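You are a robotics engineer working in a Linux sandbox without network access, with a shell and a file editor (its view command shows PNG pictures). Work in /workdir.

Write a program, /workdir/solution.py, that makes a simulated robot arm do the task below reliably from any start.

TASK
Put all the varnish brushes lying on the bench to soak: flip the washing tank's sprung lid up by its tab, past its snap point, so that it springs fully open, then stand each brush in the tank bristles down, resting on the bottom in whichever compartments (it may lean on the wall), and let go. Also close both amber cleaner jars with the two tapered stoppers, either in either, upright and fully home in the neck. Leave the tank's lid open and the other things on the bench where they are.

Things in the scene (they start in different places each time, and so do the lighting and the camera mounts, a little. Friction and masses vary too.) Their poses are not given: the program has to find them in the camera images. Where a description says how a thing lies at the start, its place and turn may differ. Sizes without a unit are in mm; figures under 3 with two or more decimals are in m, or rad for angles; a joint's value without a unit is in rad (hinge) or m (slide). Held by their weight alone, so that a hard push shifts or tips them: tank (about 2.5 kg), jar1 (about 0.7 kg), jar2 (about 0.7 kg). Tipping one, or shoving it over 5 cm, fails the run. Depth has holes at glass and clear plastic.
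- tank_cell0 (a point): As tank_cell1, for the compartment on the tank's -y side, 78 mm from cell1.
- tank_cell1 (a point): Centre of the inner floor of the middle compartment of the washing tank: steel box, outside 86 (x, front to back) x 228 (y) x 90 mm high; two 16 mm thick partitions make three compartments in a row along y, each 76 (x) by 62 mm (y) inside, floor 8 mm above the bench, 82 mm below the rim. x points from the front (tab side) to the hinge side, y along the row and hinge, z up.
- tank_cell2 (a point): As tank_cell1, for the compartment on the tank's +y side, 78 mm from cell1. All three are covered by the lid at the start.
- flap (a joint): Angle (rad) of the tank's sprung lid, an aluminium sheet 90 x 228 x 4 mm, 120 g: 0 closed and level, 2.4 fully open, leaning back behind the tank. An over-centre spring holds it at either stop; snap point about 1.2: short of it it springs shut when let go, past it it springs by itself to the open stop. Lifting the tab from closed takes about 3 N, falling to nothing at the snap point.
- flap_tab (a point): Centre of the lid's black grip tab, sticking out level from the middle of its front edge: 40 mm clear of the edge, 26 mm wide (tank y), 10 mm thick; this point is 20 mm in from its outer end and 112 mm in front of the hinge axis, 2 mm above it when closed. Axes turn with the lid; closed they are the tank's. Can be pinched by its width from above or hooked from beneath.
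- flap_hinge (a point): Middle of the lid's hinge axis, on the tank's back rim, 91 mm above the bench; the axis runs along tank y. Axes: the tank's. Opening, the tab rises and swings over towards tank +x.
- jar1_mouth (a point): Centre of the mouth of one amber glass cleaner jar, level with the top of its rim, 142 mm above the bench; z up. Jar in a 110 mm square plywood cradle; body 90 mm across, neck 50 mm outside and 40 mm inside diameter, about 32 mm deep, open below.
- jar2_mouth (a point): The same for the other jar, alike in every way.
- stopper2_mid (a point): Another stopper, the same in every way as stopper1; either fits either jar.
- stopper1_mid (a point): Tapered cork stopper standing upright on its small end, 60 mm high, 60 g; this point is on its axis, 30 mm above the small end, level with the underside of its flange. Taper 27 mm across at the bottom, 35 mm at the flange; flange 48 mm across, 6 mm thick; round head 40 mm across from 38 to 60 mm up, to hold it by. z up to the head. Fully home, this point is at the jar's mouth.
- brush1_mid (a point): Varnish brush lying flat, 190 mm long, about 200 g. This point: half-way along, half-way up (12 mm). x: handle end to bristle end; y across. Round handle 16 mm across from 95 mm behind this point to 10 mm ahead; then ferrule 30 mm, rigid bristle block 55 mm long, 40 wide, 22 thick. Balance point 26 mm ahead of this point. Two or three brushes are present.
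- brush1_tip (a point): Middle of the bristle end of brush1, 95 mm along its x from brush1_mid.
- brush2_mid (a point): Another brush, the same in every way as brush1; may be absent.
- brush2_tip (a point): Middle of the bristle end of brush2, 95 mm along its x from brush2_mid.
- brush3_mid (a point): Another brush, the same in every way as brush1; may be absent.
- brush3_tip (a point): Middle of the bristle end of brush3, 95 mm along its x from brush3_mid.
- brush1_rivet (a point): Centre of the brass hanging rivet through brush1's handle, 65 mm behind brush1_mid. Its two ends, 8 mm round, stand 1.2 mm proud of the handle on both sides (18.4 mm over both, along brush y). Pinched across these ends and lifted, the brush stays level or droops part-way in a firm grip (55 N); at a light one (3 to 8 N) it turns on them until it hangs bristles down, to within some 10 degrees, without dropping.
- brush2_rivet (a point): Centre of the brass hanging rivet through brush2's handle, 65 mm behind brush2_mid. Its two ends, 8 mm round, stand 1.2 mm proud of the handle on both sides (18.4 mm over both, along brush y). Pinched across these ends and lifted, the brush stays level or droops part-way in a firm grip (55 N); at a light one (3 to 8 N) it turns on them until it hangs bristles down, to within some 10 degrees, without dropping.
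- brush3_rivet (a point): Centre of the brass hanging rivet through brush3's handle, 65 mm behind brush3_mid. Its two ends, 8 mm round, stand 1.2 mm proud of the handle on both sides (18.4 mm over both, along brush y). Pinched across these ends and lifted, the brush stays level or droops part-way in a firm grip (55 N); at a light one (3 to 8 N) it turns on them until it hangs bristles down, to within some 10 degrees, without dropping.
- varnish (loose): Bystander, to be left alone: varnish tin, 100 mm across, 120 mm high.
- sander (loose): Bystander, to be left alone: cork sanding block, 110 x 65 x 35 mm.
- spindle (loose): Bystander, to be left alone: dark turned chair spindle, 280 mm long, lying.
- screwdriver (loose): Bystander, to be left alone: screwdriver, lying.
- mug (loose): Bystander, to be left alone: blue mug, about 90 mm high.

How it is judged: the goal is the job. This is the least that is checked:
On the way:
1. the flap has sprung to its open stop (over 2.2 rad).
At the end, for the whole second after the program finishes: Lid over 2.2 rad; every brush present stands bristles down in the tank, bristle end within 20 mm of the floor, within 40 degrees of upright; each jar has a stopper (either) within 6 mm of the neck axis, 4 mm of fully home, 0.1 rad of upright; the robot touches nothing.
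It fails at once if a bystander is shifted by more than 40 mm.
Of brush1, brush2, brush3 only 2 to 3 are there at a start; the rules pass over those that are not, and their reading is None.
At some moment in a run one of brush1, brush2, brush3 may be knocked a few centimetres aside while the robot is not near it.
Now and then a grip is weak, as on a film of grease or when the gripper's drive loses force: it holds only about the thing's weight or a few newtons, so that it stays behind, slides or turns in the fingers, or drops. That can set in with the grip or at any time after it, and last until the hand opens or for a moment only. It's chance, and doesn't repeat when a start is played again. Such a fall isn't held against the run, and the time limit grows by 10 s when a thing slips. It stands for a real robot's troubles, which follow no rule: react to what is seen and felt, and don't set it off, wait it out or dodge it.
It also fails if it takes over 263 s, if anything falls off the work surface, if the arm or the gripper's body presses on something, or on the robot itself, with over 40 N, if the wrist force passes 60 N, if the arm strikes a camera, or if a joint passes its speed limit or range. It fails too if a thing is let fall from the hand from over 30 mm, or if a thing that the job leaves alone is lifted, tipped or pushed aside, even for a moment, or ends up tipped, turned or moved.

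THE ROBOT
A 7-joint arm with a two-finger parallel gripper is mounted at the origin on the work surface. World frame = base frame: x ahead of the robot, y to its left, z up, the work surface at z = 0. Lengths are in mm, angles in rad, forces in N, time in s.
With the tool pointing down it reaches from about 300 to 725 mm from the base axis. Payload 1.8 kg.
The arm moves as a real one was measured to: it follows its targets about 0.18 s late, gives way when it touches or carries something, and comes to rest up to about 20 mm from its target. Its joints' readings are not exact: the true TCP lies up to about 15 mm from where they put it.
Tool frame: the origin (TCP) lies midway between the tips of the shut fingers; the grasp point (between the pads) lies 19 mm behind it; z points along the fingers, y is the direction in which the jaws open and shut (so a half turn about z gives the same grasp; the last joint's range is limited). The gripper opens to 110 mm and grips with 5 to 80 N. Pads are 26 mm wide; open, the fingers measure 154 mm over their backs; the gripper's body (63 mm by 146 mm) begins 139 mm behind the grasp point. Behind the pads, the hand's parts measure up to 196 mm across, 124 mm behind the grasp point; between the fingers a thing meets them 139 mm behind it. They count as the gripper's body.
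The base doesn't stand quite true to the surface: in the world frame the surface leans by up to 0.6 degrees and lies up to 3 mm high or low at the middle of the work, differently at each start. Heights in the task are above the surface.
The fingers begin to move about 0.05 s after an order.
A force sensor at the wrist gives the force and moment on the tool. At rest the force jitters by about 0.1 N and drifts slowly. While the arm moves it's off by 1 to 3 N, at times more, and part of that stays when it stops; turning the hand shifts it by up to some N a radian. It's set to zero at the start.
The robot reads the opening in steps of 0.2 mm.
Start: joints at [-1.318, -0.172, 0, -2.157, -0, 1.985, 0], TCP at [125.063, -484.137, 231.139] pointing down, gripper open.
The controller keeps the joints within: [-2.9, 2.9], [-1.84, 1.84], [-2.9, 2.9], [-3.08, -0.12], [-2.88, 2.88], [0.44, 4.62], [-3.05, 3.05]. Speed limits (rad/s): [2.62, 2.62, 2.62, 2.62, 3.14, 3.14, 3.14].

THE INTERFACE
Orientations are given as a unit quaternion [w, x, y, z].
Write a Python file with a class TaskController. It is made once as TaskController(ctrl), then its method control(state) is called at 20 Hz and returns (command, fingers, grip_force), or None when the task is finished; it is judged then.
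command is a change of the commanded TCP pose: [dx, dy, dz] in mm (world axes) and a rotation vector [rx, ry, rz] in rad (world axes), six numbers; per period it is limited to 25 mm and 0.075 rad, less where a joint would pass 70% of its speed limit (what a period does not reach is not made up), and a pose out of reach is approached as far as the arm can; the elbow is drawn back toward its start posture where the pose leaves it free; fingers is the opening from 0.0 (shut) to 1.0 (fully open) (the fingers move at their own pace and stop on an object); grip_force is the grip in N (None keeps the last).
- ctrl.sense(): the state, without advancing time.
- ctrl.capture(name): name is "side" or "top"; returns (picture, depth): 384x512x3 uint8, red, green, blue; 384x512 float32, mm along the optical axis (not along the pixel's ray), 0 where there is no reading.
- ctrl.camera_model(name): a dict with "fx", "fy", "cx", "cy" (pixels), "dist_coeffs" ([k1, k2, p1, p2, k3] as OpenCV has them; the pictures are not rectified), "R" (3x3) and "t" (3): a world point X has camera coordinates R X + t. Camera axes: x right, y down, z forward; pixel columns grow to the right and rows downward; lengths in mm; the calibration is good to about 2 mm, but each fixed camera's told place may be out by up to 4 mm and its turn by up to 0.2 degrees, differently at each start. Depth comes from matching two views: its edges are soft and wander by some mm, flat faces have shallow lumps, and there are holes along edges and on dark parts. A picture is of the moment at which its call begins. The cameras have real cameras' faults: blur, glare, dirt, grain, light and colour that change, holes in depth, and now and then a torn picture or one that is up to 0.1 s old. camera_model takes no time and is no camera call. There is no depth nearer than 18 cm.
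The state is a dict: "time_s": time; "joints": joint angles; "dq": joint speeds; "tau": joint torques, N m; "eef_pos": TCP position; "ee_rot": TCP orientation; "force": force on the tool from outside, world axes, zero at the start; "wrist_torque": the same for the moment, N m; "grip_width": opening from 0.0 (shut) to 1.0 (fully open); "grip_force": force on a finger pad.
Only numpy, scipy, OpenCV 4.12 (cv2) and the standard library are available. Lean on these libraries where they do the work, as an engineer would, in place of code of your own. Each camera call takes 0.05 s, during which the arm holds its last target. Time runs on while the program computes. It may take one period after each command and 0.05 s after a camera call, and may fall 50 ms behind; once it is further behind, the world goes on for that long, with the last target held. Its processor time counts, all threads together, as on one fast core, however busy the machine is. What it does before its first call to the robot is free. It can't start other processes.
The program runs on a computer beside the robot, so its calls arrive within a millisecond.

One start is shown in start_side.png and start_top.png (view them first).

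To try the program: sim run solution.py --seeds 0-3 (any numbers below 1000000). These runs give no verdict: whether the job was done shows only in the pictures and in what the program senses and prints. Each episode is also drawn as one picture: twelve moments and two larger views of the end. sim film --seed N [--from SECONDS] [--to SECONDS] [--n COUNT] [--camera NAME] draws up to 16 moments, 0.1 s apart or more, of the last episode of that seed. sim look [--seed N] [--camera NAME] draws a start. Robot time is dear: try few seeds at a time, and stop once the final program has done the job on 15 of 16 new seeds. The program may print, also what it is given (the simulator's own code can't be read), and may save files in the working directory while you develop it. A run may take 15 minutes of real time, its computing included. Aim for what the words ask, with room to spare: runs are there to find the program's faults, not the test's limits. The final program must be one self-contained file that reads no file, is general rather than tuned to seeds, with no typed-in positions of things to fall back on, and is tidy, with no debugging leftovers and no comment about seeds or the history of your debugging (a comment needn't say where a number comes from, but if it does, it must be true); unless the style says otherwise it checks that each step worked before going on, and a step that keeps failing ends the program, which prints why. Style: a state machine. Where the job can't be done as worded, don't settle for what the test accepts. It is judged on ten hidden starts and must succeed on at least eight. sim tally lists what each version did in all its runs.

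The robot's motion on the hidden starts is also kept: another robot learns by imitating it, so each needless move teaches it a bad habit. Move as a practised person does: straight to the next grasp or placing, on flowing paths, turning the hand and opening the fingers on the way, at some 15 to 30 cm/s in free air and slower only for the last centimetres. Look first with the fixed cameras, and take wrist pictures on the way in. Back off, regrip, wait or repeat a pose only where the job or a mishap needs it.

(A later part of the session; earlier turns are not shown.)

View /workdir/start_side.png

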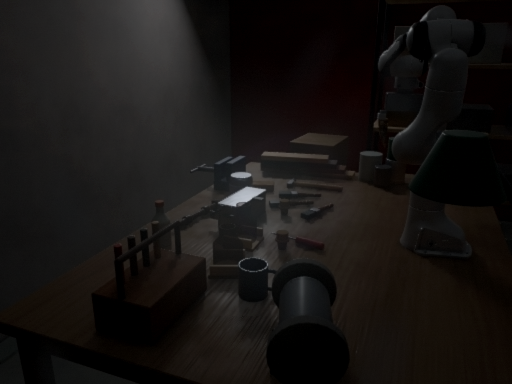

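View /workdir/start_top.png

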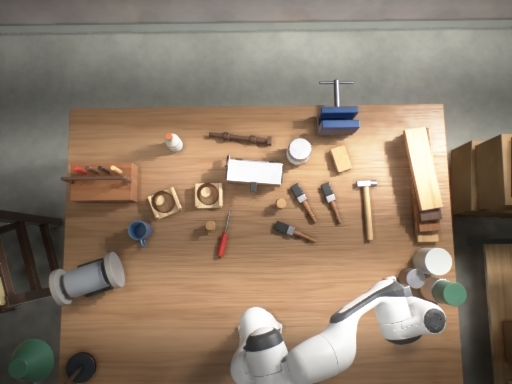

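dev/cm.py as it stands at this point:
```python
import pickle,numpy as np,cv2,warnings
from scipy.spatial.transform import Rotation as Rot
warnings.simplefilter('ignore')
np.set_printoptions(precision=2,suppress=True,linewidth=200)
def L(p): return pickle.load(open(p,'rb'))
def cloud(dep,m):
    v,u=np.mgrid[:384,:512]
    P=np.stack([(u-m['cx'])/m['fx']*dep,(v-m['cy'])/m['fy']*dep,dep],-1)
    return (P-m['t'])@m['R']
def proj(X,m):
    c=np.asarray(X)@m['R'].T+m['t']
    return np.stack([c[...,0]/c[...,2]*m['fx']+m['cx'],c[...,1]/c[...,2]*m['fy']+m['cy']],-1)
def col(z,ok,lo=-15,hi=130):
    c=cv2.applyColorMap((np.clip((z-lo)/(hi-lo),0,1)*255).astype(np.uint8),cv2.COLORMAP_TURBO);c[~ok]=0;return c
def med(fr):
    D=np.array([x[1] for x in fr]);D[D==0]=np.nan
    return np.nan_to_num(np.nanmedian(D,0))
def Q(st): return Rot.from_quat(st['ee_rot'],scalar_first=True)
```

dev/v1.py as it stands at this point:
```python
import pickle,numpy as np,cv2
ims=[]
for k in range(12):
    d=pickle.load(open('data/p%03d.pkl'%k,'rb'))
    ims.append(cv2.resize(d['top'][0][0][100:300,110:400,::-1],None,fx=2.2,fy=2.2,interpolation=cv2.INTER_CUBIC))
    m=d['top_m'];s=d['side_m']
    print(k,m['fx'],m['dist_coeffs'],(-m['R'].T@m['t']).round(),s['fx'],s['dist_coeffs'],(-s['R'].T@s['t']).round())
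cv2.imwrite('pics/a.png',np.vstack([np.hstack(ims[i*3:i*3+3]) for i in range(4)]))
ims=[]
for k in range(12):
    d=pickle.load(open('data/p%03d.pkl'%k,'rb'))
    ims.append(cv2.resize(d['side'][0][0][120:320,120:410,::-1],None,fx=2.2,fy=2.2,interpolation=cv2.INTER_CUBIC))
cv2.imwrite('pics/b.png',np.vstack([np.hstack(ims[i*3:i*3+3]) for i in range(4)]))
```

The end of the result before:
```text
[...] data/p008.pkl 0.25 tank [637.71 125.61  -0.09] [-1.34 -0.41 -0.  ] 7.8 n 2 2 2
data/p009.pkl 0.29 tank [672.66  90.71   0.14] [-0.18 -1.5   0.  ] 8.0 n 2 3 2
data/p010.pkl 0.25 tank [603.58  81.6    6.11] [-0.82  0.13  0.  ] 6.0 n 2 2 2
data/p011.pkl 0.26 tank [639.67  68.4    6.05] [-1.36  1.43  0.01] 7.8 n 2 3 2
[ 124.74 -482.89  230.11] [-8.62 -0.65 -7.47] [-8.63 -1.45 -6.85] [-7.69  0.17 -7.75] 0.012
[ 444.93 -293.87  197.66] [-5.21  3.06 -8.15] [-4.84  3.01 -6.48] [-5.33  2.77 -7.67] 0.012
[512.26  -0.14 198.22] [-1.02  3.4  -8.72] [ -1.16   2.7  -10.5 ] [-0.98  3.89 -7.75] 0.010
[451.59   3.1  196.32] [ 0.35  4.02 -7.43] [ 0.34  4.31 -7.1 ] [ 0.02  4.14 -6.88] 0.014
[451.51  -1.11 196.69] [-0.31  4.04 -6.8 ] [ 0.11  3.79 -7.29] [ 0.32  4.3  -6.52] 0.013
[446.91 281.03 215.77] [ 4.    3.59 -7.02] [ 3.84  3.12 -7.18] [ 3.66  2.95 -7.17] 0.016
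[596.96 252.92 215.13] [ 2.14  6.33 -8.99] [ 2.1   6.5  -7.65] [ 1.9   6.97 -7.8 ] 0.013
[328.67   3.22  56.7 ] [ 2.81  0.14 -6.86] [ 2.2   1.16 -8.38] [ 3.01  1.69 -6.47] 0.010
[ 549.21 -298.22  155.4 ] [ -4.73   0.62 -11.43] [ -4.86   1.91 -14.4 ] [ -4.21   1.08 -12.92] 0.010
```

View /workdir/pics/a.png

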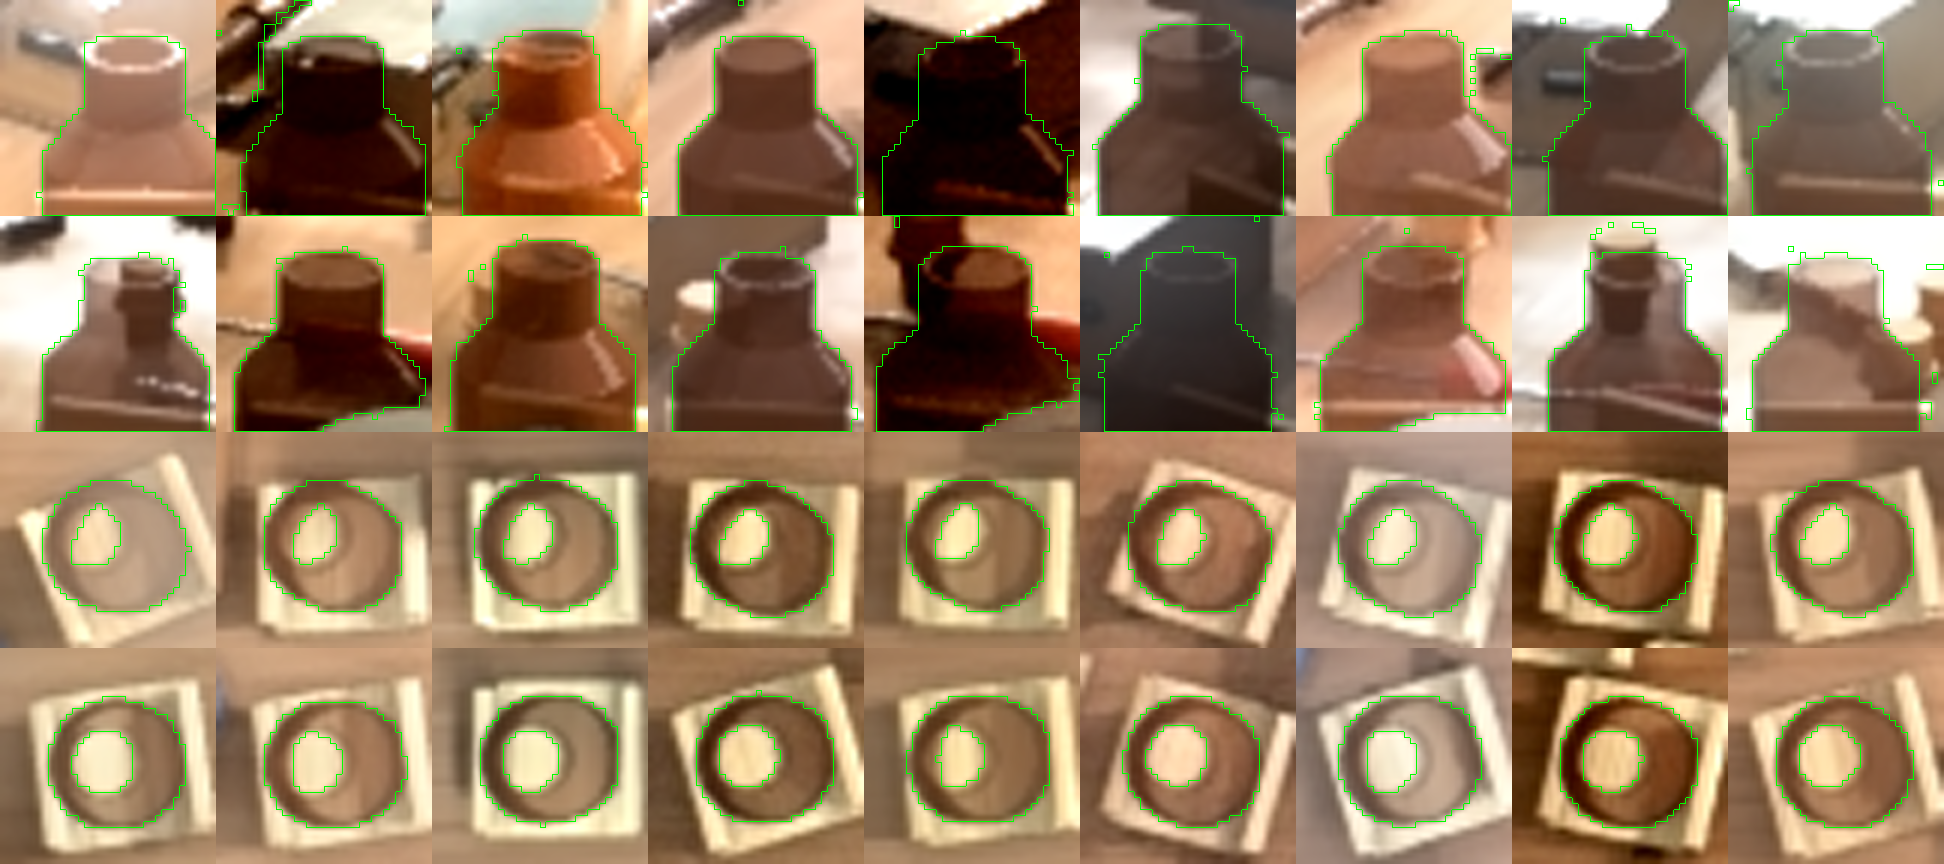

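```bash
cd /workdir; cat > dev/part2.py <<'E'


# ---------------------------------------------------------------- obstacles and routes

class Obstacles:
    """Height of whatever stands on each cell of GRID."""

    def __init__(self, view):
        self.heights = np.zeros(GRID.shape[:2], np.float32)
        self.refresh(view)

    def cells(self, points):
        index = np.round((points[..., :2] - GRID[0, 0]) / CELL).astype(int)
        return tuple(np.moveaxis(np.clip(index, 0, np.array(GRID.shape[:2]) - 1), -1, 0))

    def refresh(self, view):
        """Takes over all that a view shows; what the arm hides stays as it was."""
        arm = ndimage.binary_dilation(view.height > 225, iterations=5)
        valid = np.isfinite(view.height) & ~arm
        points = np.c_[view.camera.cloud(view.depth)[valid][:, :2], view.height[valid]]
        fresh = np.full_like(self.heights, -np.inf)
        np.maximum.at(fresh, self.cells(points), points[:, 2])
        seen = np.isfinite(fresh)
        self.heights[seen] = np.where(fresh[seen] > 9, fresh[seen], 0)

    def add(self, points):
        np.maximum.at(self.heights, self.cells(points), points[:, 2])

    def add_post(self, centre, radius, height):
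        inside = np.linalg.norm(GRID - centre[:2], axis=-1) < radius
        self.heights[inside] = np.maximum(self.heights[inside], height)

    def remove(self, start, end, radius):
        """Forgets a thing that lies along a line."""
        along = (end - start)[:2]
        share = np.clip((GRID - start[:2]) @ along / max(along @ along, 1e-6), 0, 1)
        self.heights[np.linalg.norm(GRID - start[:2] - share[..., None] * along, axis=-1) < radius] = 0

    def highest(self, points, radius):
        disc = np.mgrid[-radius:radius + 1:CELL, -radius:radius + 1:CELL].reshape(2, -1).T
        disc = disc[np.linalg.norm(disc, axis=1) <= radius]
        return self.heights[self.cells(points[:, None, :2] + disc)].max(1)

    def clearance(self, pose, opening, limit=16.0):
        """Sideways room, up to a limit, between the hand at a pose and the things around it."""
        solids = hand_solids(opening) + [WRIST_SOLID]
        lines = np.vstack([np.linspace(s[:, None], s[None], 9).reshape(-1, 3) for s in solids[:-1]] + solids[-1:])
        points = attitude(*pose[3:]).apply(np.unique(lines.round(), axis=0)) + pose[:3]
        for room in np.arange(0, limit, 4):
            ring = np.array([room * heading(a) for a in np.arange(8) * np.pi / 4])
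            below = self.heights[self.cells(points[:, None] + ring)].max(1)
            if np.any((below > 0) & (below + 4 > points[:, 2])):
                return room
        return limit

    def route(self, start, goal, hang):
        """The lowest arch of poses from above start to above goal, with a load reaching hang below the TCP."""
        length = np.linalg.norm((goal - start)[:2])
        share = np.linspace(0, 1, int(length / 12) + 2)
        poses = start + share[:, None] * (goal - start)
        needed = np.max([self.highest(poses, 48) + hang, self.highest(poses, 75) - 50,
                         self.highest(poses, 105) - 135], 0) + 25
        poses[:, 2] = np.maximum(poses[:, 2], needed)
        outline_points = np.r_[np.c_[share, poses[:, 2]], [[0, -1e3], [1, -1e3]]]
        return list(poses[sorted(i for i in ConvexHull(outline_points).vertices if i < len(poses))])


# ---------------------------------------------------------------- motion

class Arm:
    """Follows waypoints with rounded corners, and trims away the arm's sag and friction."""
    WINDOW = np.hanning(11)[1:-1] / np.hanning(11).sum()
    TURN_RATE = 1.1
    TRIM_GAIN = 3.0
    GIVE_RATE, GIVE_FROM = 3.0, 2.0    # mm/s per N, beyond so many N

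    def __init__(self, state, calibration):
        self.calibration = calibration
        self.sent_position = np.array(state["eef_pos"], float)
        self.sent_rotation = Rotation.from_quat(state["ee_rot"], scalar_first=True)
        self.trim, self.offset = np.zeros(6), np.zeros(3)
        self.give = np.zeros((0, 3))
        self.opening, self.grip = state["grip_width"] * JAW_SPAN, 20.0
        self.forces, self.force_zero = deque(maxlen=5), np.zeros(3)
        self.time, self.position = state["time_s"] - PERIOD, self.sent_position
        self.sense(state)
        x_axis = self.sent_rotation.apply([1, 0, 0])
        self.restart(np.r_[self.position, np.arctan2(x_axis[1], x_axis[0]), 0])

    def sense(self, state):
        self.state, tcp = state, np.asarray(state["eef_pos"], float)
        self.rotation = Rotation.from_quat(state["ee_rot"], scalar_first=True)
        self.width = state["grip_width"] * JAW_SPAN
        offset = self.calibration.hand_in_scene(state["joints"], tcp) @ self.calibration.errors
        self.offset += 0.35 * (offset - self.offset)
        self.position = tcp + self.offset
        _, origins, axes = kinematics(state["joints"])
        self.velocity = np.asarray(state["dq"]) @ np.cross(axes, tcp - origins)
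        self.forces.append(np.asarray(state["force"], float))
        self.force = self.forces[-1] - self.force_zero

    def zero_force(self):
        self.force_zero = np.median(self.forces, 0)
        self.force = self.forces[-1] - self.force_zero

    def restart(self, pose):
        self.lead, self.waypoints = pose.copy(), deque()
        self.leads = deque([pose.copy()] * len(self.WINDOW), maxlen=len(self.WINDOW))
        self.references = deque([pose.copy()] * 6, maxlen=6)

    def halt(self):
        """Stops where the hand is."""
        self.restart(np.r_[self.position, self.references[-4][3:]])

    def stiffen(self):
        """Stops giving way, and keeps the place that the hand has been pushed to."""
        self.trim[:3] += self.references[-1][:3] - self.position
        self.give = np.zeros((0, 3))
        self.halt()

    def go(self, poses, speed):
        self.waypoints.extend((np.array(pose, float), speed) for pose in poses)

    @property
    def goal(self):
        return (self.waypoints[-1][0] if self.waypoints else self.lead).copy()

    @property
    def arrived(self):
        return not self.waypoints and abs(self.references[-3] - self.lead).max() < 0.3

    def advance(self):
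        time_left = PERIOD
        while self.waypoints and time_left > 0:
            pose, speed = self.waypoints[0]
            step = pose - self.lead
            needed = max(np.linalg.norm(step[:3]) / speed, np.linalg.norm(step[3:]) / self.TURN_RATE, 1e-9)
            self.lead = self.lead + step * min(time_left / needed, 1)
            if needed <= time_left:
                self.waypoints.popleft()
            time_left -= needed
        self.leads.append(self.lead)
        self.references.append(self.WINDOW @ np.array(self.leads))

    def command(self, now):
        periods = int(np.clip(round((now - self.time) / PERIOD), 1, 2))
        self.time = now
        for _ in range(periods):
            self.advance()
        late, blend = divmod(LAG / PERIOD + 0.5, 1)
        due = (1 - blend) * self.references[-1 - int(late)] + blend * self.references[-2 - int(late)]
        error = np.r_[due[:3] - self.position, (attitude(*due[3:]) * self.rotation.inv()).as_rotvec()]
        push = self.give @ self.force
        error[:3] -= error[:3] @ self.give.T @ self.give
        self.trim += self.TRIM_GAIN * periods * PERIOD * error * (1, 1, 1, 0.5, 0.5, 0.5)
        self.trim[:3] += self.GIVE_RATE * PERIOD * (push - push.clip(-self.GIVE_FROM, self.GIVE_FROM)) @ self.give
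        self.trim = self.trim.clip([-30] * 3 + [-0.06] * 3, [30] * 3 + [0.06] * 3)

        reference = self.references[-1]
        move = reference[:3] - self.offset + self.trim[:3] - self.sent_position
        spin = (Rotation.from_rotvec(self.trim[3:]) * attitude(*reference[3:]) * self.sent_rotation.inv()).as_rotvec()
        move *= min(1, 24.9 / max(np.linalg.norm(move), 1e-9))
        spin *= min(1, 0.0745 / max(np.linalg.norm(spin), 1e-9))
        self.sent_position = self.sent_position + move
        self.sent_rotation = Rotation.from_rotvec(spin) * self.sent_rotation
        return np.r_[move, spin], self.opening / JAW_SPAN, self.grip


# ---------------------------------------------------------------- the task

FAST, GENTLE, SLOW, FEEL = 240.0, 150.0, 80.0, 35.0    # mm/s
MAX_MISHAPS = 5
TAB_RADIUS, LID_RELEASE = 116.0, 1.55
STOPPER_GRIP_Z, RIVET_GRIP_Z = 41.0, 3.0


class Mishap(Exception):
    """A step did not work; the scene is looked at again and the step repeated."""


class TaskController:
    """State machine.  A state is a generator: it yields once per control period and returns the next state."""

    def __init__(self, ctrl):
        self.ctrl = ctrl
        self.top, self.side = Camera(ctrl.camera_model("top")), Camera(ctrl.camera_model("side"))
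        self.calibration = Calibration(self.top, self.side)
        self.arm = None
        self.lid_open = False
        self.stoppers, self.brushes = [], []    # those still on the bench
        self.closed_jars, self.filled_cells = set(), set()
        self.mishaps = 0
        self.next_picture = 0.0
        self.machine = self.run()

    def control(self, state):
        if self.arm is None:
            self.arm = Arm(state, self.calibration)
        self.arm.sense(state)
        if next(self.machine, "finished") == "finished":
            return None
        return self.arm.command(self.ctrl.sense()["time_s"])

    def say(self, message):
        print(f"{self.arm.state['time_s']:6.2f} s  {message}")

    def run(self):
        state = self.survey
        while state is not None:
            try:
                state = yield from state()
            except Mishap as mishap:
                self.say(f"{state.__name__}: {mishap}")
                self.mishaps += 1
                if self.mishaps > MAX_MISHAPS:
                    self.say("giving up: this step keeps failing")
                    return
                state = self.recover

    def next_job(self):
        if not self.lid_open:
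            return self.open_lid
        if len(self.closed_jars) < 2:
            return self.pick_stopper
        return self.pick_brush if self.brushes else self.finish

    def done(self, message):
        self.say(message)
        self.mishaps = 0
        return self.next_job()

    # ------------------------------------------------------------ looking

    def look_down(self, count):
        return TopView(self.top, [self.ctrl.capture("top") for _ in range(count)], self.bench)

    def look_from_side(self, count):
        return merge_depths([self.ctrl.capture("side")[1] for _ in range(count)])

    def watch_hand(self, load=None):
        """On the way in, now and then, finds the hand in the side camera, and calls load(depth, tcp, rotation)."""
        arm = self.arm
        speed = np.linalg.norm(arm.velocity)
        if arm.state["time_s"] < self.next_picture or speed > 170:
            return
        self.next_picture = arm.state["time_s"] + 0.35
        state = self.ctrl.sense()
        depth = self.ctrl.capture("side")[1]
        tcp, rotation = np.asarray(state["eef_pos"]), Rotation.from_quat(state["ee_rot"], scalar_first=True)
        centre = tcp + rotation.apply([0, 0, -130])
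        expected = self.calibration.hand_in_side(state["joints"], centre) @ self.calibration.errors
        solids = [rotation.apply(s) + tcp + expected for s in hand_solids(state["grip_width"] * JAW_SPAN)]
        ignore = [rotation.apply(s) + tcp + expected for s in (WRIST_SOLID, prism((40, 26, -22, 22), (-40, 26, -22, 22)))]
        shift = locate(self.side, depth, solids, ignore[:2 if load else 1] + self.glass)
        if shift is None:
            return
        smear = 0.03 * abs(self.side.sight_axes(centre) @ arm.velocity)    # the picture may be a little old
        self.calibration.saw_hand(state["joints"], centre, expected + shift, np.hypot([2.0, 2.5, 6.0], smear))
        if load:
            load(depth, tcp + expected + shift, rotation)

    def shows(self, depth, points):
        """Whether the side camera finds something at most of these points of the scene, or cannot tell."""
        points = points + self.calibration.thing_in_side(points.mean(0))
        u, v = self.side.project(points).round().astype(int).clip(0, (511, 383)).T
        beyond = depth[v, u] - self.side.depth_of(points)
        return np.sum(beyond > 35) <= np.sum(abs(beyond) <= 35)

    def tank_point(self, local):
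        return place(local, np.r_[self.tank[:2], 0], self.tank[2])

    def lid_points(self, angle, radii, ys):
        return self.tank_point([(HINGE_X - r * np.cos(angle), y, HINGE_Z + r * np.sin(angle)) for r in radii for y in ys])

    def cell_point(self, cell):
        return self.tank_point([0, (cell - 1) * CELL_PITCH, TANK_FLOOR])

    def sees_lid_open(self, depth):
        return self.shows(depth, self.lid_points(LID_OPEN, (45, 60, 75), range(-90, 91, 10)))

    def sees_stopper_home(self, depth, jar):
        head = lathe((JAR_MOUTH + 12, 10), (JAR_MOUTH + 22, 10)) + np.r_[self.jars[jar], 0]
        return self.shows(depth, head)

    def sees_brush_standing(self, depth, cell):
        """Whether a handle rises out of a compartment."""
        floor = self.cell_point(cell)
        floor = floor + self.calibration.thing_in_side(floor)
        window = self.side.window(floor + prism((90, 70, -70, 70), (200, 70, -70, 70)), 0)
        points = place(self.side.cloud(depth, window).reshape(-1, 3) - floor, 0, -self.tank[2])
        lean = 0.25 * (points[:, 2] - 80)
        inside = (abs(points[:, 0]) < 36 + lean) & (abs(points[:, 1]) < 36 + lean)
        return np.sum(inside & (points[:, 2] > 125) & (points[:, 2] < 185)) > 12

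    def mark_known_obstacles(self):
        for jar in self.jars:
            self.obstacles.add_post(jar, 48, 105)
            self.obstacles.add_post(jar, 28, JAR_MOUTH)
        for jar in self.closed_jars:
            self.obstacles.add_post(self.jars[jar], 26, JAR_MOUTH + STOPPER_SHANK)
        for cell in self.filled_cells:
            self.obstacles.add_post(self.cell_point(cell), 25, 198)
        if self.lid_open:
            self.obstacles.add(self.lid_points(LID_OPEN, range(0, 93, 4), range(-114, 115, 4)))
            self.obstacles.add(self.lid_points(LID_OPEN, range(92, 133, 4), range(-12, 13, 4)))

    def update_brushes(self, view):
        """The brushes that a view shows on the bench, and the known ones that the arm hides in it."""
        found = view.brushes()
        hidden = [b for b in self.brushes if view.fit(BRUSH, b)[2] < 0.8
                  and all(np.linalg.norm((b - f)[:2]) > 40 for f in found)]
        self.brushes = found + hidden

    # ------------------------------------------------------------ moving

    def wait(self, seconds):
        end = self.arm.state["time_s"] + seconds - 1e-3
        while self.arm.state["time_s"] < end:
            yield

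    def nearest_yaw(self, yaw, position, symmetry=np.pi):
        """Of the yaws that give the same grasp, the least turn that suits the last joint."""
        options = yaw + symmetry * np.arange(-4, 5)
        options = options[abs(options - np.arctan2(position[1], position[0])) < 2.4]
        return options[abs(options - self.arm.goal[3]).argmin()]

    def head_for(self, goal, hang=0.0, speed=FAST):
        """Queues the free path to a pose, which is reached from straight above."""
        self.arm.go(self.obstacles.route(self.arm.goal, goal, hang), speed)
        self.arm.go([goal], GENTLE)

    def follow(self, watch=None, until=None):
        """Runs through the queued waypoints, by default until the last is about to be reached."""
        arm = self.arm
        while not (until() if until else not arm.waypoints):
            if np.linalg.norm(arm.force) > 18:
                arm.halt()
                raise Mishap("ran into something")
            if watch:
                watch()
            yield

    def settle(self, tolerance, watch=None):
        """Lets the hand come to rest on its goal."""
        arm = self.arm
        yield from self.follow(watch, lambda: arm.arrived)
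        end = arm.state["time_s"] + 1.5
        yield from self.follow(watch, lambda: arm.state["time_s"] > end or (
            np.linalg.norm(arm.position - arm.lead[:3]) < tolerance and np.linalg.norm(arm.velocity) < 25))

    def feel_down(self, z, speed, limit, watch=None):
        """Lowers the hand to a height, or until it meets a force; returns whether it did."""
        arm = self.arm
        goal = arm.goal
        goal[2] = z
        arm.go([goal], speed)
        yield from self.follow(watch, lambda: arm.arrived or arm.force[2] > limit)
        touched = arm.force[2] > limit
        if touched:
            arm.halt()
        return touched

    def reach_in(self, grasp, opening, watch=None):
        """Takes the open hand to a grasp, slowly for the last stretch."""
        arm = self.arm
        arm.opening = opening
        self.head_for(grasp + (0, 0, 28, 0, 0))

        def on_the_way():
            if np.linalg.norm(arm.position - grasp[:3]) < 220:
                self.watch_hand()
            if watch:
                watch()

        yield from self.follow(on_the_way)
        arm.zero_force()
        if (yield from self.feel_down(grasp[2], SLOW, 5.0, self.watch_hand)):
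            if arm.position[2] > grasp[2] + 6:
                raise Mishap("the fingers came down on something")
        else:
            yield from self.settle(2.5)

    def close_fingers(self, force):
        """Shuts the fingers without a slap, until they stop."""
        arm = self.arm
        arm.grip, widths = force, deque([np.inf] * 3, maxlen=3)
        while arm.opening > max(arm.width - 12, 0) or np.ptp(widths) > 0.25:
            arm.opening = max(arm.opening - 6, 0)
            widths.append(arm.width)
            yield
        arm.opening = 0.0

    def open_fingers(self, opening):
        self.arm.opening = opening
        end = self.arm.state["time_s"] + 0.6
        while self.arm.width < opening - 10 and self.arm.state["time_s"] < end:
            yield

    def keep_holding(self, least_width, thing):
        if self.arm.width < least_width:
            raise Mishap(f"lost hold of the {thing}")

    # ------------------------------------------------------------ states

    def survey(self):
        self.bench = None
        for count in (4, 8, 12):
            view = self.look_down(count)
            self.tank, self.jars = view.tank(), view.jars()
            self.stoppers, self.brushes = view.stoppers(), view.brushes()
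            seen = (f"{int(self.tank is not None)} tank, {len(self.jars)} jars, "
                    f"{len(self.stoppers)} stoppers, {len(self.brushes)} brushes")
            if self.tank is not None and len(self.jars) == 2 and len(self.stoppers) >= 2 and len(self.brushes) >= 2:
                break
            yield
        else:
            self.say(f"giving up: found only {seen}")
            return None
        self.bench, self.obstacles, self.home = view.bench, Obstacles(view), self.arm.goal
        self.mark_known_obstacles()
        self.glass = [lathe((0, 45), (88, 45), (JAR_MOUTH, 25)) + np.r_[jar, 0] for jar in self.jars]
        self.register_cameras(view, self.look_from_side(3))
        return self.done(f"found {seen}")

    def register_cameras(self, view, depth):
        """Ties the two cameras together by the bench, the jars and the stoppers."""
        calibration = self.calibration
        for camera, cloud in ((self.top, self.top.cloud(view.depth)), (self.side, self.side.cloud(depth))):
            points = cloud[::2, ::2].reshape(-1, 3)
            points = points[(abs(points[:, 2]) < 25) & (abs(points[:, 0] - 450) < 250) & (abs(points[:, 1]) < 500)]
            points = points[ndimage.maximum_filter(self.obstacles.heights, 7)[self.obstacles.cells(points)] == 0]
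            patches = (points[:, 0] // 170) * 100 + points[:, 1] // 250
            for patch in np.unique(patches):
                if np.sum(patches == patch) > 25:
                    calibration.saw_bench(camera, np.median(points[patches == patch], 0))
        for jar, other in (self.jars, self.jars[::-1]):
            shift = locate_jar(self.side, depth, jar, other)
            if shift is not None:
                calibration.saw_thing(np.r_[jar, 120], shift, [1.0, 1.3, 1e3])
        for stopper in self.stoppers:
            shift = locate(self.side, depth, [s + np.r_[stopper, 0] for s in STOPPER_SOLIDS], self.glass)
            if shift is not None:
                calibration.saw_thing(np.r_[stopper, 30], shift, [3.0, 3.5, 5.0])

    def open_lid(self):
        arm = self.arm
        arc = [self.lid_points(angle, [TAB_RADIUS], [0])[0] - 8 * UP for angle in np.linspace(0, LID_RELEASE, 16)]
        yaw = self.nearest_yaw(self.tank[2], arc[0])
        yield from self.reach_in(np.r_[arc[0], yaw, 0], 56)

        jaw_axis = heading(yaw + np.pi / 2)
        arm.zero_force()
        arm.give = jaw_axis[None]
        yield from self.close_fingers(15)
        if abs(arm.width - TAB_WIDTH) > 3:
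            raise Mishap(f"missed the tab (jaws at {arm.width:.1f} mm)")
        self.calibration.touched(arm.state["joints"], arm.state["eef_pos"], jaw_axis, arc[0], 1.2)

        hinge = self.tank_point([HINGE_X, 0, HINGE_Z - 8])

        def ride_the_arc():
            self.keep_holding(TAB_WIDTH - 6, "tab")
            radial = arm.position - hinge
            radial -= radial @ jaw_axis * jaw_axis
            arm.give = np.array([jaw_axis, radial / np.linalg.norm(radial)])

        arm.go([np.r_[point, yaw, 0] for point in arc], GENTLE)
        yield from self.follow(ride_the_arc, lambda: arm.arrived)
        arm.stiffen()
        yield from self.open_fingers(62)
        yield from self.wait(0.15)
        if not any(self.sees_lid_open(self.look_from_side(1)) for _ in range(8)):
            raise Mishap("the lid did not spring open")
        self.lid_open = True
        self.mark_known_obstacles()
        return self.done("lid open")

    def pick_stopper(self):
        arm = self.arm
        if not self.stoppers:
            raise Mishap("no stopper to be seen")
        self.stoppers.sort(key=lambda s: np.linalg.norm(s - arm.position[:2]))
        spot = np.r_[self.stoppers[0], 0]
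        with_stopper = self.obstacles.heights.copy()
        self.obstacles.remove(spot, spot, 34)
        yaws = self.nearest_yaw(self.seating_yaw(spot), spot) + np.linspace(-1.5, 1.5, 11)
        grasps = [np.r_[spot[:2], STOPPER_GRIP_Z, yaw, 0] for yaw in sorted(yaws, key=lambda y: abs(y - arm.goal[3]))]
        grasp = best_of(grasps, lambda g: self.obstacles.clearance(g, 66), 12)
        self.obstacles.heights, without_stopper = with_stopper, self.obstacles.heights
        yield from self.reach_in(grasp, 66)
        yield from self.close_fingers(30)
        if abs(arm.width - STOPPER_HEAD - 3) > 7:
            raise Mishap(f"missed the stopper (jaws at {arm.width:.1f} mm)")
        self.obstacles.heights = without_stopper
        self.stoppers.pop(0)
        # The stopper's small end, in the tool frame.
        self.load = np.array([0, 0, arm.position[2]])
        return self.seat_stopper

    def seating_yaw(self, point):
        """With the jaws along its line of sight, the side camera sees best how a thing sits between them."""
        across = self.side.sight_axes(point)[0]
        return np.arctan2(across[1], across[0])

    def seat_stopper(self):
        arm = self.arm
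        jar = max(set(range(2)) - self.closed_jars, key=lambda j: np.linalg.norm(self.jars[j] - arm.position[:2]))
        mouth = np.r_[self.jars[jar], JAR_MOUTH]
        yaw = self.nearest_yaw(self.seating_yaw(mouth), mouth)
        sightings = deque(maxlen=3)

        def see_stopper(depth, tcp, rotation):
            end = tcp + rotation.apply(self.load)
            fingers = [rotation.apply(s) + tcp for s in hand_solids(arm.width)]
            shift = locate(self.side, depth, [s + end for s in STOPPER_SOLIDS], fingers + self.glass)
            if shift is not None:
                sightings.append(self.load + rotation.inv().apply(shift))

        def carry():
            self.keep_holding(STOPPER_HEAD - 8, "stopper")
            if np.linalg.norm(arm.position - hover[:3]) < 120:
                self.watch_hand(see_stopper)

        hover = np.r_[mouth + 12 * UP - attitude(yaw, 0).apply(self.load), yaw, 0]
        self.head_for(hover, self.load[2])
        yield from self.follow(carry, lambda: arm.arrived)
        if sightings:
            self.say(f"DBG stopper seen {np.round(sightings,1).tolist()} load {self.load}")
            self.load[0] = 0.7 * np.median(sightings, 0)[0]
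        aim = mouth.copy()
        for attempt in range(8):
            hover[:3] = aim + (12 if attempt == 0 else 5) * UP - attitude(yaw, 0).apply(self.load)
            arm.go([hover], SLOW)
            yield from self.settle(1.5, lambda: self.keep_holding(STOPPER_HEAD - 8, "stopper"))
            arm.zero_force()
            torque_zero = np.array(arm.state["wrist_torque"])
            rim_z = JAR_MOUTH + self.load[2]

            def slide_in():
                self.keep_holding(STOPPER_HEAD - 8, "stopper")
                if arm.position[2] < rim_z - 6:
                    arm.give = np.eye(3)[:2]

            yield from self.feel_down(rim_z - STOPPER_SHANK - 12, FEEL, 4.0, slide_in)
            depth_in = rim_z - arm.position[2]
            self.say(f"DBG depth {depth_in:.1f} pos {np.round(arm.position - hover[:3],1)} F {arm.force.round(1)} T {np.round(arm.state['wrist_torque']-torque_zero,3)}")
            arm.stiffen()
            if depth_in > STOPPER_SHANK - 8:
                break
            arm.go([np.r_[arm.position + 5 * UP, yaw, 0]], SLOW)
            aim = mouth + 6 * heading(yaw + np.pi / 2 + attempt * np.pi * (1 + 1 / 7))
        else:
            raise Mishap("could not find the jar's mouth")
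        yield from self.open_fingers(66)
        if len(self.closed_jars) == 1:
            self.update_brushes(self.look_down(2))
        arm.go([arm.goal + (0, 0, 45, 0, 0)], GENTLE)
        self.closed_jars.add(jar)
        self.mark_known_obstacles()
        return self.done("stopper seated")

    def rivet_grasp(self, brush):
        """The roomiest way to pinch a brush's rivet: hand pose, opening and room."""
        rivet = on_brush(brush, -RIVET_BACK)
        yaw = self.nearest_yaw(brush[2], rivet)
        everything = self.obstacles.heights.copy()
        self.obstacles.remove(on_brush(brush, -95), on_brush(brush, 10), 19)
        options = [(np.r_[rivet[:2], RIVET_GRIP_Z, yaw, 0], opening) for opening in (46, 36)]
        pose, opening = best_of(options, lambda o: self.obstacles.clearance(*o), 8)
        room = self.obstacles.clearance(pose, opening, 8)
        self.obstacles.heights = everything
        return pose, opening, room

    def pick_brush(self):
        arm = self.arm
        self.brushes.sort(key=lambda b: np.linalg.norm(on_brush(b, -RIVET_BACK) - arm.position))
        brush = best_of(self.brushes, lambda b: self.rivet_grasp(b)[2], 8)
        grasp, opening, _ = self.rivet_grasp(brush)
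        yield from self.reach_in(grasp, opening)
        yield from self.close_fingers(6)
        self.say(f"DBG brush width {arm.width:.1f} z {arm.position[2]:.1f} F {arm.force.round(1)}")
        if abs(arm.width - RIVET_WIDTH) > 1.2:
            raise Mishap(f"missed the rivet (jaws at {arm.width:.1f} mm)")
        self.brushes = [b for b in self.brushes if b is not brush]
        self.obstacles.remove(on_brush(brush, -95), on_brush(brush, 80), 28)
        # The rivet, in the tool frame.
        self.load = np.array([0, 0, arm.position[2] - RIVET_Z])

        # The rivet swings up about the bristle end, which stays where it lies.
        start = arm.goal
        for angle in np.linspace(0, 1.5, 13)[1:]:
            move = RIVET_TO_TIP * ((1 - np.cos(angle)) * heading(brush[2]) + np.sin(angle) * UP)
            arm.go([start + np.r_[move, 0, 0]], GENTLE)
        arm.go([arm.goal + (0, 0, 25, 0, 0)], GENTLE)
        yield from self.follow(lambda: self.keep_holding(10, "brush"))
        return self.stand_brush

    def stand_brush(self):
        arm = self.arm
        free = [c for c in range(3) if c not in self.filled_cells]
        cell = free[min(len(self.brushes), len(free) - 1)]
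        floor = self.cell_point(cell)
        yaw = self.nearest_yaw(self.tank[2] + np.pi / 2, floor)
        hang = RIVET_TO_TIP + self.load[2]
        swings, weights = [0.0], [1e-3]

        def see_brush(depth, tcp, rotation):
            swing = np.average(swings, weights=weights)
            frame = rotation * Rotation.from_euler("y", swing)
            rivet = tcp + rotation.apply(self.load)
            block, handle = (frame.apply(s) + rivet for s in BRUSH_SOLIDS)
            shift = locate(self.side, depth, [block], [handle] + self.glass, search=10, slack=30.0)
            self.say(f"DBG brush seen {None if shift is None else frame.inv().apply(shift).round(1)} swing {swing:.3f} w {arm.width:.1f} z {arm.position[2]:.0f}")
            if shift is not None:
                swings.append(swing + frame.inv().apply(shift)[0] / 118)
                weights.append(1 / (1 + 4 * (self.side.sight_axes(rivet)[2] @ frame.apply([1, 0, 0])) ** 2))

        def carry():
            self.keep_holding(10, "brush")
            if arm.position[2] > hang + 35:
                arm.grip = 40
            if arm.state["grip_force"] > 20:
                self.watch_hand(see_brush)

        def over_cell(z):
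            tilt = float(np.clip(-np.average(swings, weights=weights), -0.3, 0.3))
            return np.r_[floor[:2] - attitude(yaw, tilt).apply(self.load)[:2], z, yaw, tilt]

        self.head_for(over_cell(TANK_RIM + hang + 22), hang, GENTLE)
        yield from self.follow(carry)
        arm.go([over_cell(TANK_RIM + hang + 12)], SLOW)
        yield from self.settle(4.0, carry)
        arm.zero_force()
        arm.go([over_cell(TANK_RIM + hang - 15)], SLOW)
        arm.go([over_cell(TANK_FLOOR + hang + 14)], GENTLE * 0.8)
        touched = yield from self.feel_down(TANK_FLOOR + hang - 12, FEEL, 3.0, lambda: self.keep_holding(10, "brush"))
        self.say(f"DBG brush down {touched} tip {arm.position[2] - hang:.1f} F {arm.force.round(1)} tilt {arm.lead[4]:.2f}")
        if arm.position[2] - hang > TANK_FLOOR + 15:
            raise Mishap("the brush caught on the tank")
        yield from self.open_fingers(46)
        self.update_brushes(self.look_down(2))
        arm.go([arm.goal + (0, 0, 65, 0, 0)], GENTLE)
        self.filled_cells.add(cell)
        self.mark_known_obstacles()
        return self.done("brush standing")

    def finish(self):
        yield from self.follow(until=lambda: self.arm.arrived)
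        depth = self.look_from_side(2)
        self.say(f"DBG {self.sees_lid_open(depth)} {[self.sees_stopper_home(depth, j) for j in range(2)]} {[self.sees_brush_standing(depth, j) for j in range(3)]} {self.filled_cells}")
        self.say("all done")
        return None

    def recover(self):
        yield
        return None


def best_of(options, score, enough):
    """The first option that scores enough, or else the best."""
    scores = []
    for option in options:
        scores.append(score(option))
        if scores[-1] >= enough:
            break
    return options[int(np.argmax(scores))]
E
cat > dev/logwrap.py <<'E'


import pickle as _pk
_Base = TaskController
class _Ctrl:
    def __init__(s, c, o): s.c, s.o = c, o
    def sense(s): return s.c.sense()
    def camera_model(s, n): return s.c.camera_model(n)
    def capture(s, n):
        st = s.c.sense(); r = s.c.capture(n)
        s.o.caps.append((n, st, r[0] if n == 'top' else None, (r[1]*16).clip(0,65535).astype(np.uint16)))
        return r
class TaskController(_Base):
    def __init__(s, ctrl):
        s.caps, s.log, s.msgs, s.hands = [], [], [], []
        _Base.__init__(s, _Ctrl(ctrl, s))
        s.key = '%d_%d' % (abs(ctrl.camera_model('top')['t'][0])*10, ctrl.camera_model('top')['t'][1]*10)
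        print('key', s.key)
        cal = s.calibration; old = cal.saw_hand; old2 = cal.touched
        def saw(j, p, sh, sg):
            s.hands.append((s.arm.state['time_s'], p, cal.side.sight_axes(p) @ (sh - cal.hand_in_side(j, p) @ cal.errors), s.arm.velocity)); old(j, p, sh, sg)
        def tch(j, tcp, d, p, sg):
            print('   touch surprise %.1f' % (d @ (p - tcp - cal.hand_in_scene(j, tcp) @ cal.errors)), d.round(1)); old2(j, tcp, d, p, sg)
        cal.saw_hand = saw; cal.touched = tch
    def control(s, st):
        try:
            r = _Base.control(s, st)
        except Exception:
            import traceback; traceback.print_exc(); r = None
        a = s.arm
        s.log.append(dict(st=st, ref=a.references[-1], pos=a.position, trim=a.trim.copy(), off=a.offset.copy(), f=a.force, op=a.opening, grip=a.grip, sent=a.sent_position, sentr=a.sent_rotation.as_quat(), lead=a.lead))
        if r is None:
            m = {n: s.ctrl.camera_model(n) for n in ('top', 'side')}
            _pk.dump(dict(log=s.log, hands=s.hands, m=m, tank=s.tank, jars=s.jars, err=s.calibration.errors), open('/workdir/data/r%s.pkl' % s.key, 'wb'))
            caps = s.caps if len(s.caps) < 95 else [c for c in s.caps if c[0] == 'top'][:45] + [c for c in s.caps if c[0] == 'side'][-45:]
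            _pk.dump(caps, open('/workdir/data/c%s.pkl' % s.key, 'wb'))
        return r
E
cat > dev/mk.sh <<'E'
cd /workdir; cat dev/part1.py dev/part2.py > solution.py; cat solution.py dev/logwrap.py > dev/dbg.py
E
sh dev/mk.sh; time sim run dev/dbg.py --seeds 0
```

```text
seed 0: ran (41.47 s, 0.67 s of it while the program computed)
  peaks (forces smoothed over 0.04 s; joint_speed as a share of its limit): {'wrist_N': 8.52, 'joint_speed': 0.5}
  printed:
    key 170_6000
      0.06 s  found 1 tank, 2 jars, 2 stoppers, 2 brushes
       touch surprise 1.9 [0.2 1.  0. ]
      8.25 s  lid open
     14.20 s  DBG stopper seen [[4.1, -6.4, 39.6]] load [ 0.          0.         41.64970937]
     17.00 s  DBG depth 0.7 pos [  0.7   0.6 -12.7] F [-0.4 -1.8  4.1] T [-0.695  0.069  0.015]
     19.50 s  DBG depth -0.5 pos [-3.4 -3.  -4.5] F [-0.2 -0.5  4.5] T [-0.048  0.086  0.006]
     21.90 s  DBG depth 28.5 pos [ -1.3   0.7 -33.5] F [-2.  -0.6  6.1] T [-0.335  0.694 -0.019]
     22.05 s  stopper seated
     28.75 s  DBG stopper seen [[-1.1, -4.1, 45.9]] load [ 0.          0.         42.29105172]
     31.50 s  DBG depth -0.7 pos [ -5.4  -3.6 -11.3] F [-0.8 -0.1  4.6] T [-0.136  0.252  0.004]
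     33.60 s  DBG depth -1.1 pos [-0.6 -0.2 -3.9] F [ 0.  -0.2  4. ] T [0.016 0.149 0.011]
     35.65 s  DBG depth 28.9 pos [ -1.3  -0.6 -33.9] F [-1.9 -0.6  6.4] T [-0.274  0.575  0.012]
     35.80 s  stopper seated
     40.07 s  DBG brush width 15.9 z 4.5 F [-0.4 -0.1  2.5]
     40.07 s  pick_brush: missed the rivet (jaws at 15.9 mm)
seed 0 drawn, picture: /workdir/pics/film_16_0.png
1 run

real	1m59.278s
user	0m0.049s
sys	0m0.022s
```

View /workdir/pics/film_16_0.png

```bash
cd /workdir; cat > dev/plot.py <<'E'
from cm import *
import sys
r=L('data/r%s.pkl'%sys.argv[1]);lg=r['log'];t0=float(sys.argv[2]) if len(sys.argv)>2 else 0;t1=float(sys.argv[3]) if len(sys.argv)>3 else 1e3
t=np.array([l['st']['time_s'] for l in lg]);A=lambda k:np.array([l[k] for l in lg]);B=lambda k:np.array([l['st'][k] for l in lg])
ref=A('ref');due=np.stack([np.interp(t-.18,t+.025,ref[:,i]) for i in range(3)],1)
t1=min(t1,t[-1]);W=1800
def panel(name,Y,lo,hi,step,h=200):
    im=np.full((h,W,3),255,np.uint8);Y=Y.reshape(len(t),-1);fy=lambda y:(h-1-(y-lo)/(hi-lo)*(h-1))
    for g in np.arange(lo,hi,step):cv2.line(im,(0,int(fy(g))),(W,int(fy(g))),(225,225,225) if g else (120,120,120));cv2.putText(im,'%g'%g,(0,int(fy(g))),0,.35,(0,0,0))
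    for g in range(int(t0)+1,int(t1)+1):x=int((g-t0)/(t1-t0)*W);cv2.line(im,(x,0),(x,h),(225,225,225));cv2.putText(im,str(g),(x,h-2),0,.35,(0,0,0))
    for y,c in zip(Y.T,[(0,0,255),(0,160,0),(255,0,0),(0,0,0)]):cv2.polylines(im,[np.c_[(t-t0)/(t1-t0)*W,fy(y).clip(-5,h+5)].astype(np.int32)],False,c,1,cv2.LINE_AA)
    cv2.putText(im,name,(40,12),0,.5,(0,0,0));im[-1]=0;return im
sp=np.r_[0,np.linalg.norm(np.diff(B('eef_pos'),axis=0),axis=1)/np.diff(t)]
cv2.imwrite('pics/a.png',np.vstack([panel('z,speed',np.c_[A('pos')[:,2],sp],0,330,50),panel('err',A('pos')-due,-12,12,2,260),panel('trim',A('trim')[:,:3],-20,20,5),panel('offset',A('off'),-15,15,5,150),panel('force',B('force'),-10,10,2),panel('width,gripF',np.c_[B('grip_width')*110,B('grip_force')],0,70,10)]))
if len(sys.argv)==2:
  for h in r['hands']:print('%.1f'%h[0],h[1].round(),h[2],h[3].round())
  print(r['err'][:7]*1000,r['err'][7:10],r['err'][10:14]*1000,r['err'][14:17],r['err'][17:21]*1000,r['err'][21],r['err'][22:]*1000)
E
python3 dev/plot.py 170_6000
```

View /workdir/pics/a.png

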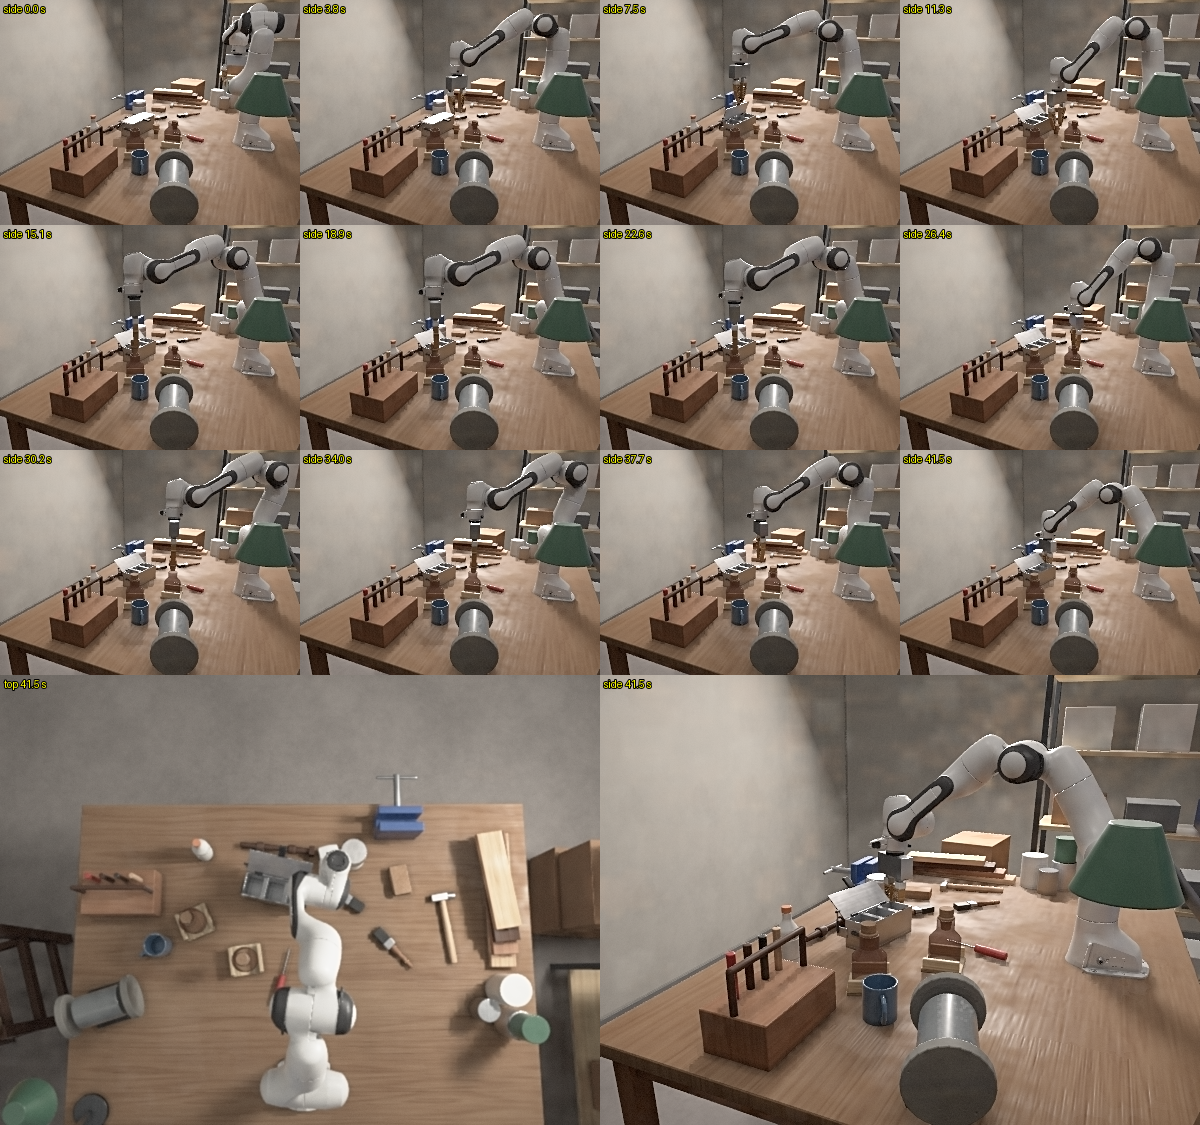

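```text
4.1 [569. 118. 251.] [-0.    5.53 -3.45] [ 64. 114. -82.]
4.5 [578. 118. 221.] [-0.26  3.   -1.46] [ 21. -43. -63.]
8.7 [675.  81. 334.] [-0.72  0.58 -0.64] [-115.   -6.  -82.]
9.5 [506.  75. 217.] [-0.21 -0.02  0.14] [ -63.   -9. -152.]
9.8 [509.  74. 184.] [-0.41  1.21  0.23] [ 40.  10. -82.]
14.0 [525. 383. 346.] [ 1.14 -2.81 -1.26] [  4. 163. -39.]
24.6 [439. -28. 222.] [-1.38 -1.84 -0.23] [ -46. -143.  -78.]
24.9 [430. -39. 188.] [-0.89 -3.02  0.29] [   5.    7. -106.]
28.6 [379. 195. 347.] [ -0.91 -11.83   7.98] [-73. 138. -30.]
38.6 [652. -95. 236.] [-1.74  3.24  1.64] [  64.  -90. -127.]
39.0 [662. -97. 183.] [-0.27 -2.5  -2.68] [  25.   31. -159.]
39.4 [661. -95. 139.] [-0.37  0.51  0.08] [-22. -11. -63.]
[ 5.76  5.23  2.96  0.32  0.26 -0.91 -0.  ] [1.19 1.   1.09] [ 1.4  -1.3  -0.95 -1.86] [-1.22 -1.26 -0.43] [0.95 1.46 0.1  1.36] -0.08859769540248572 [-1.08  3.89]
```

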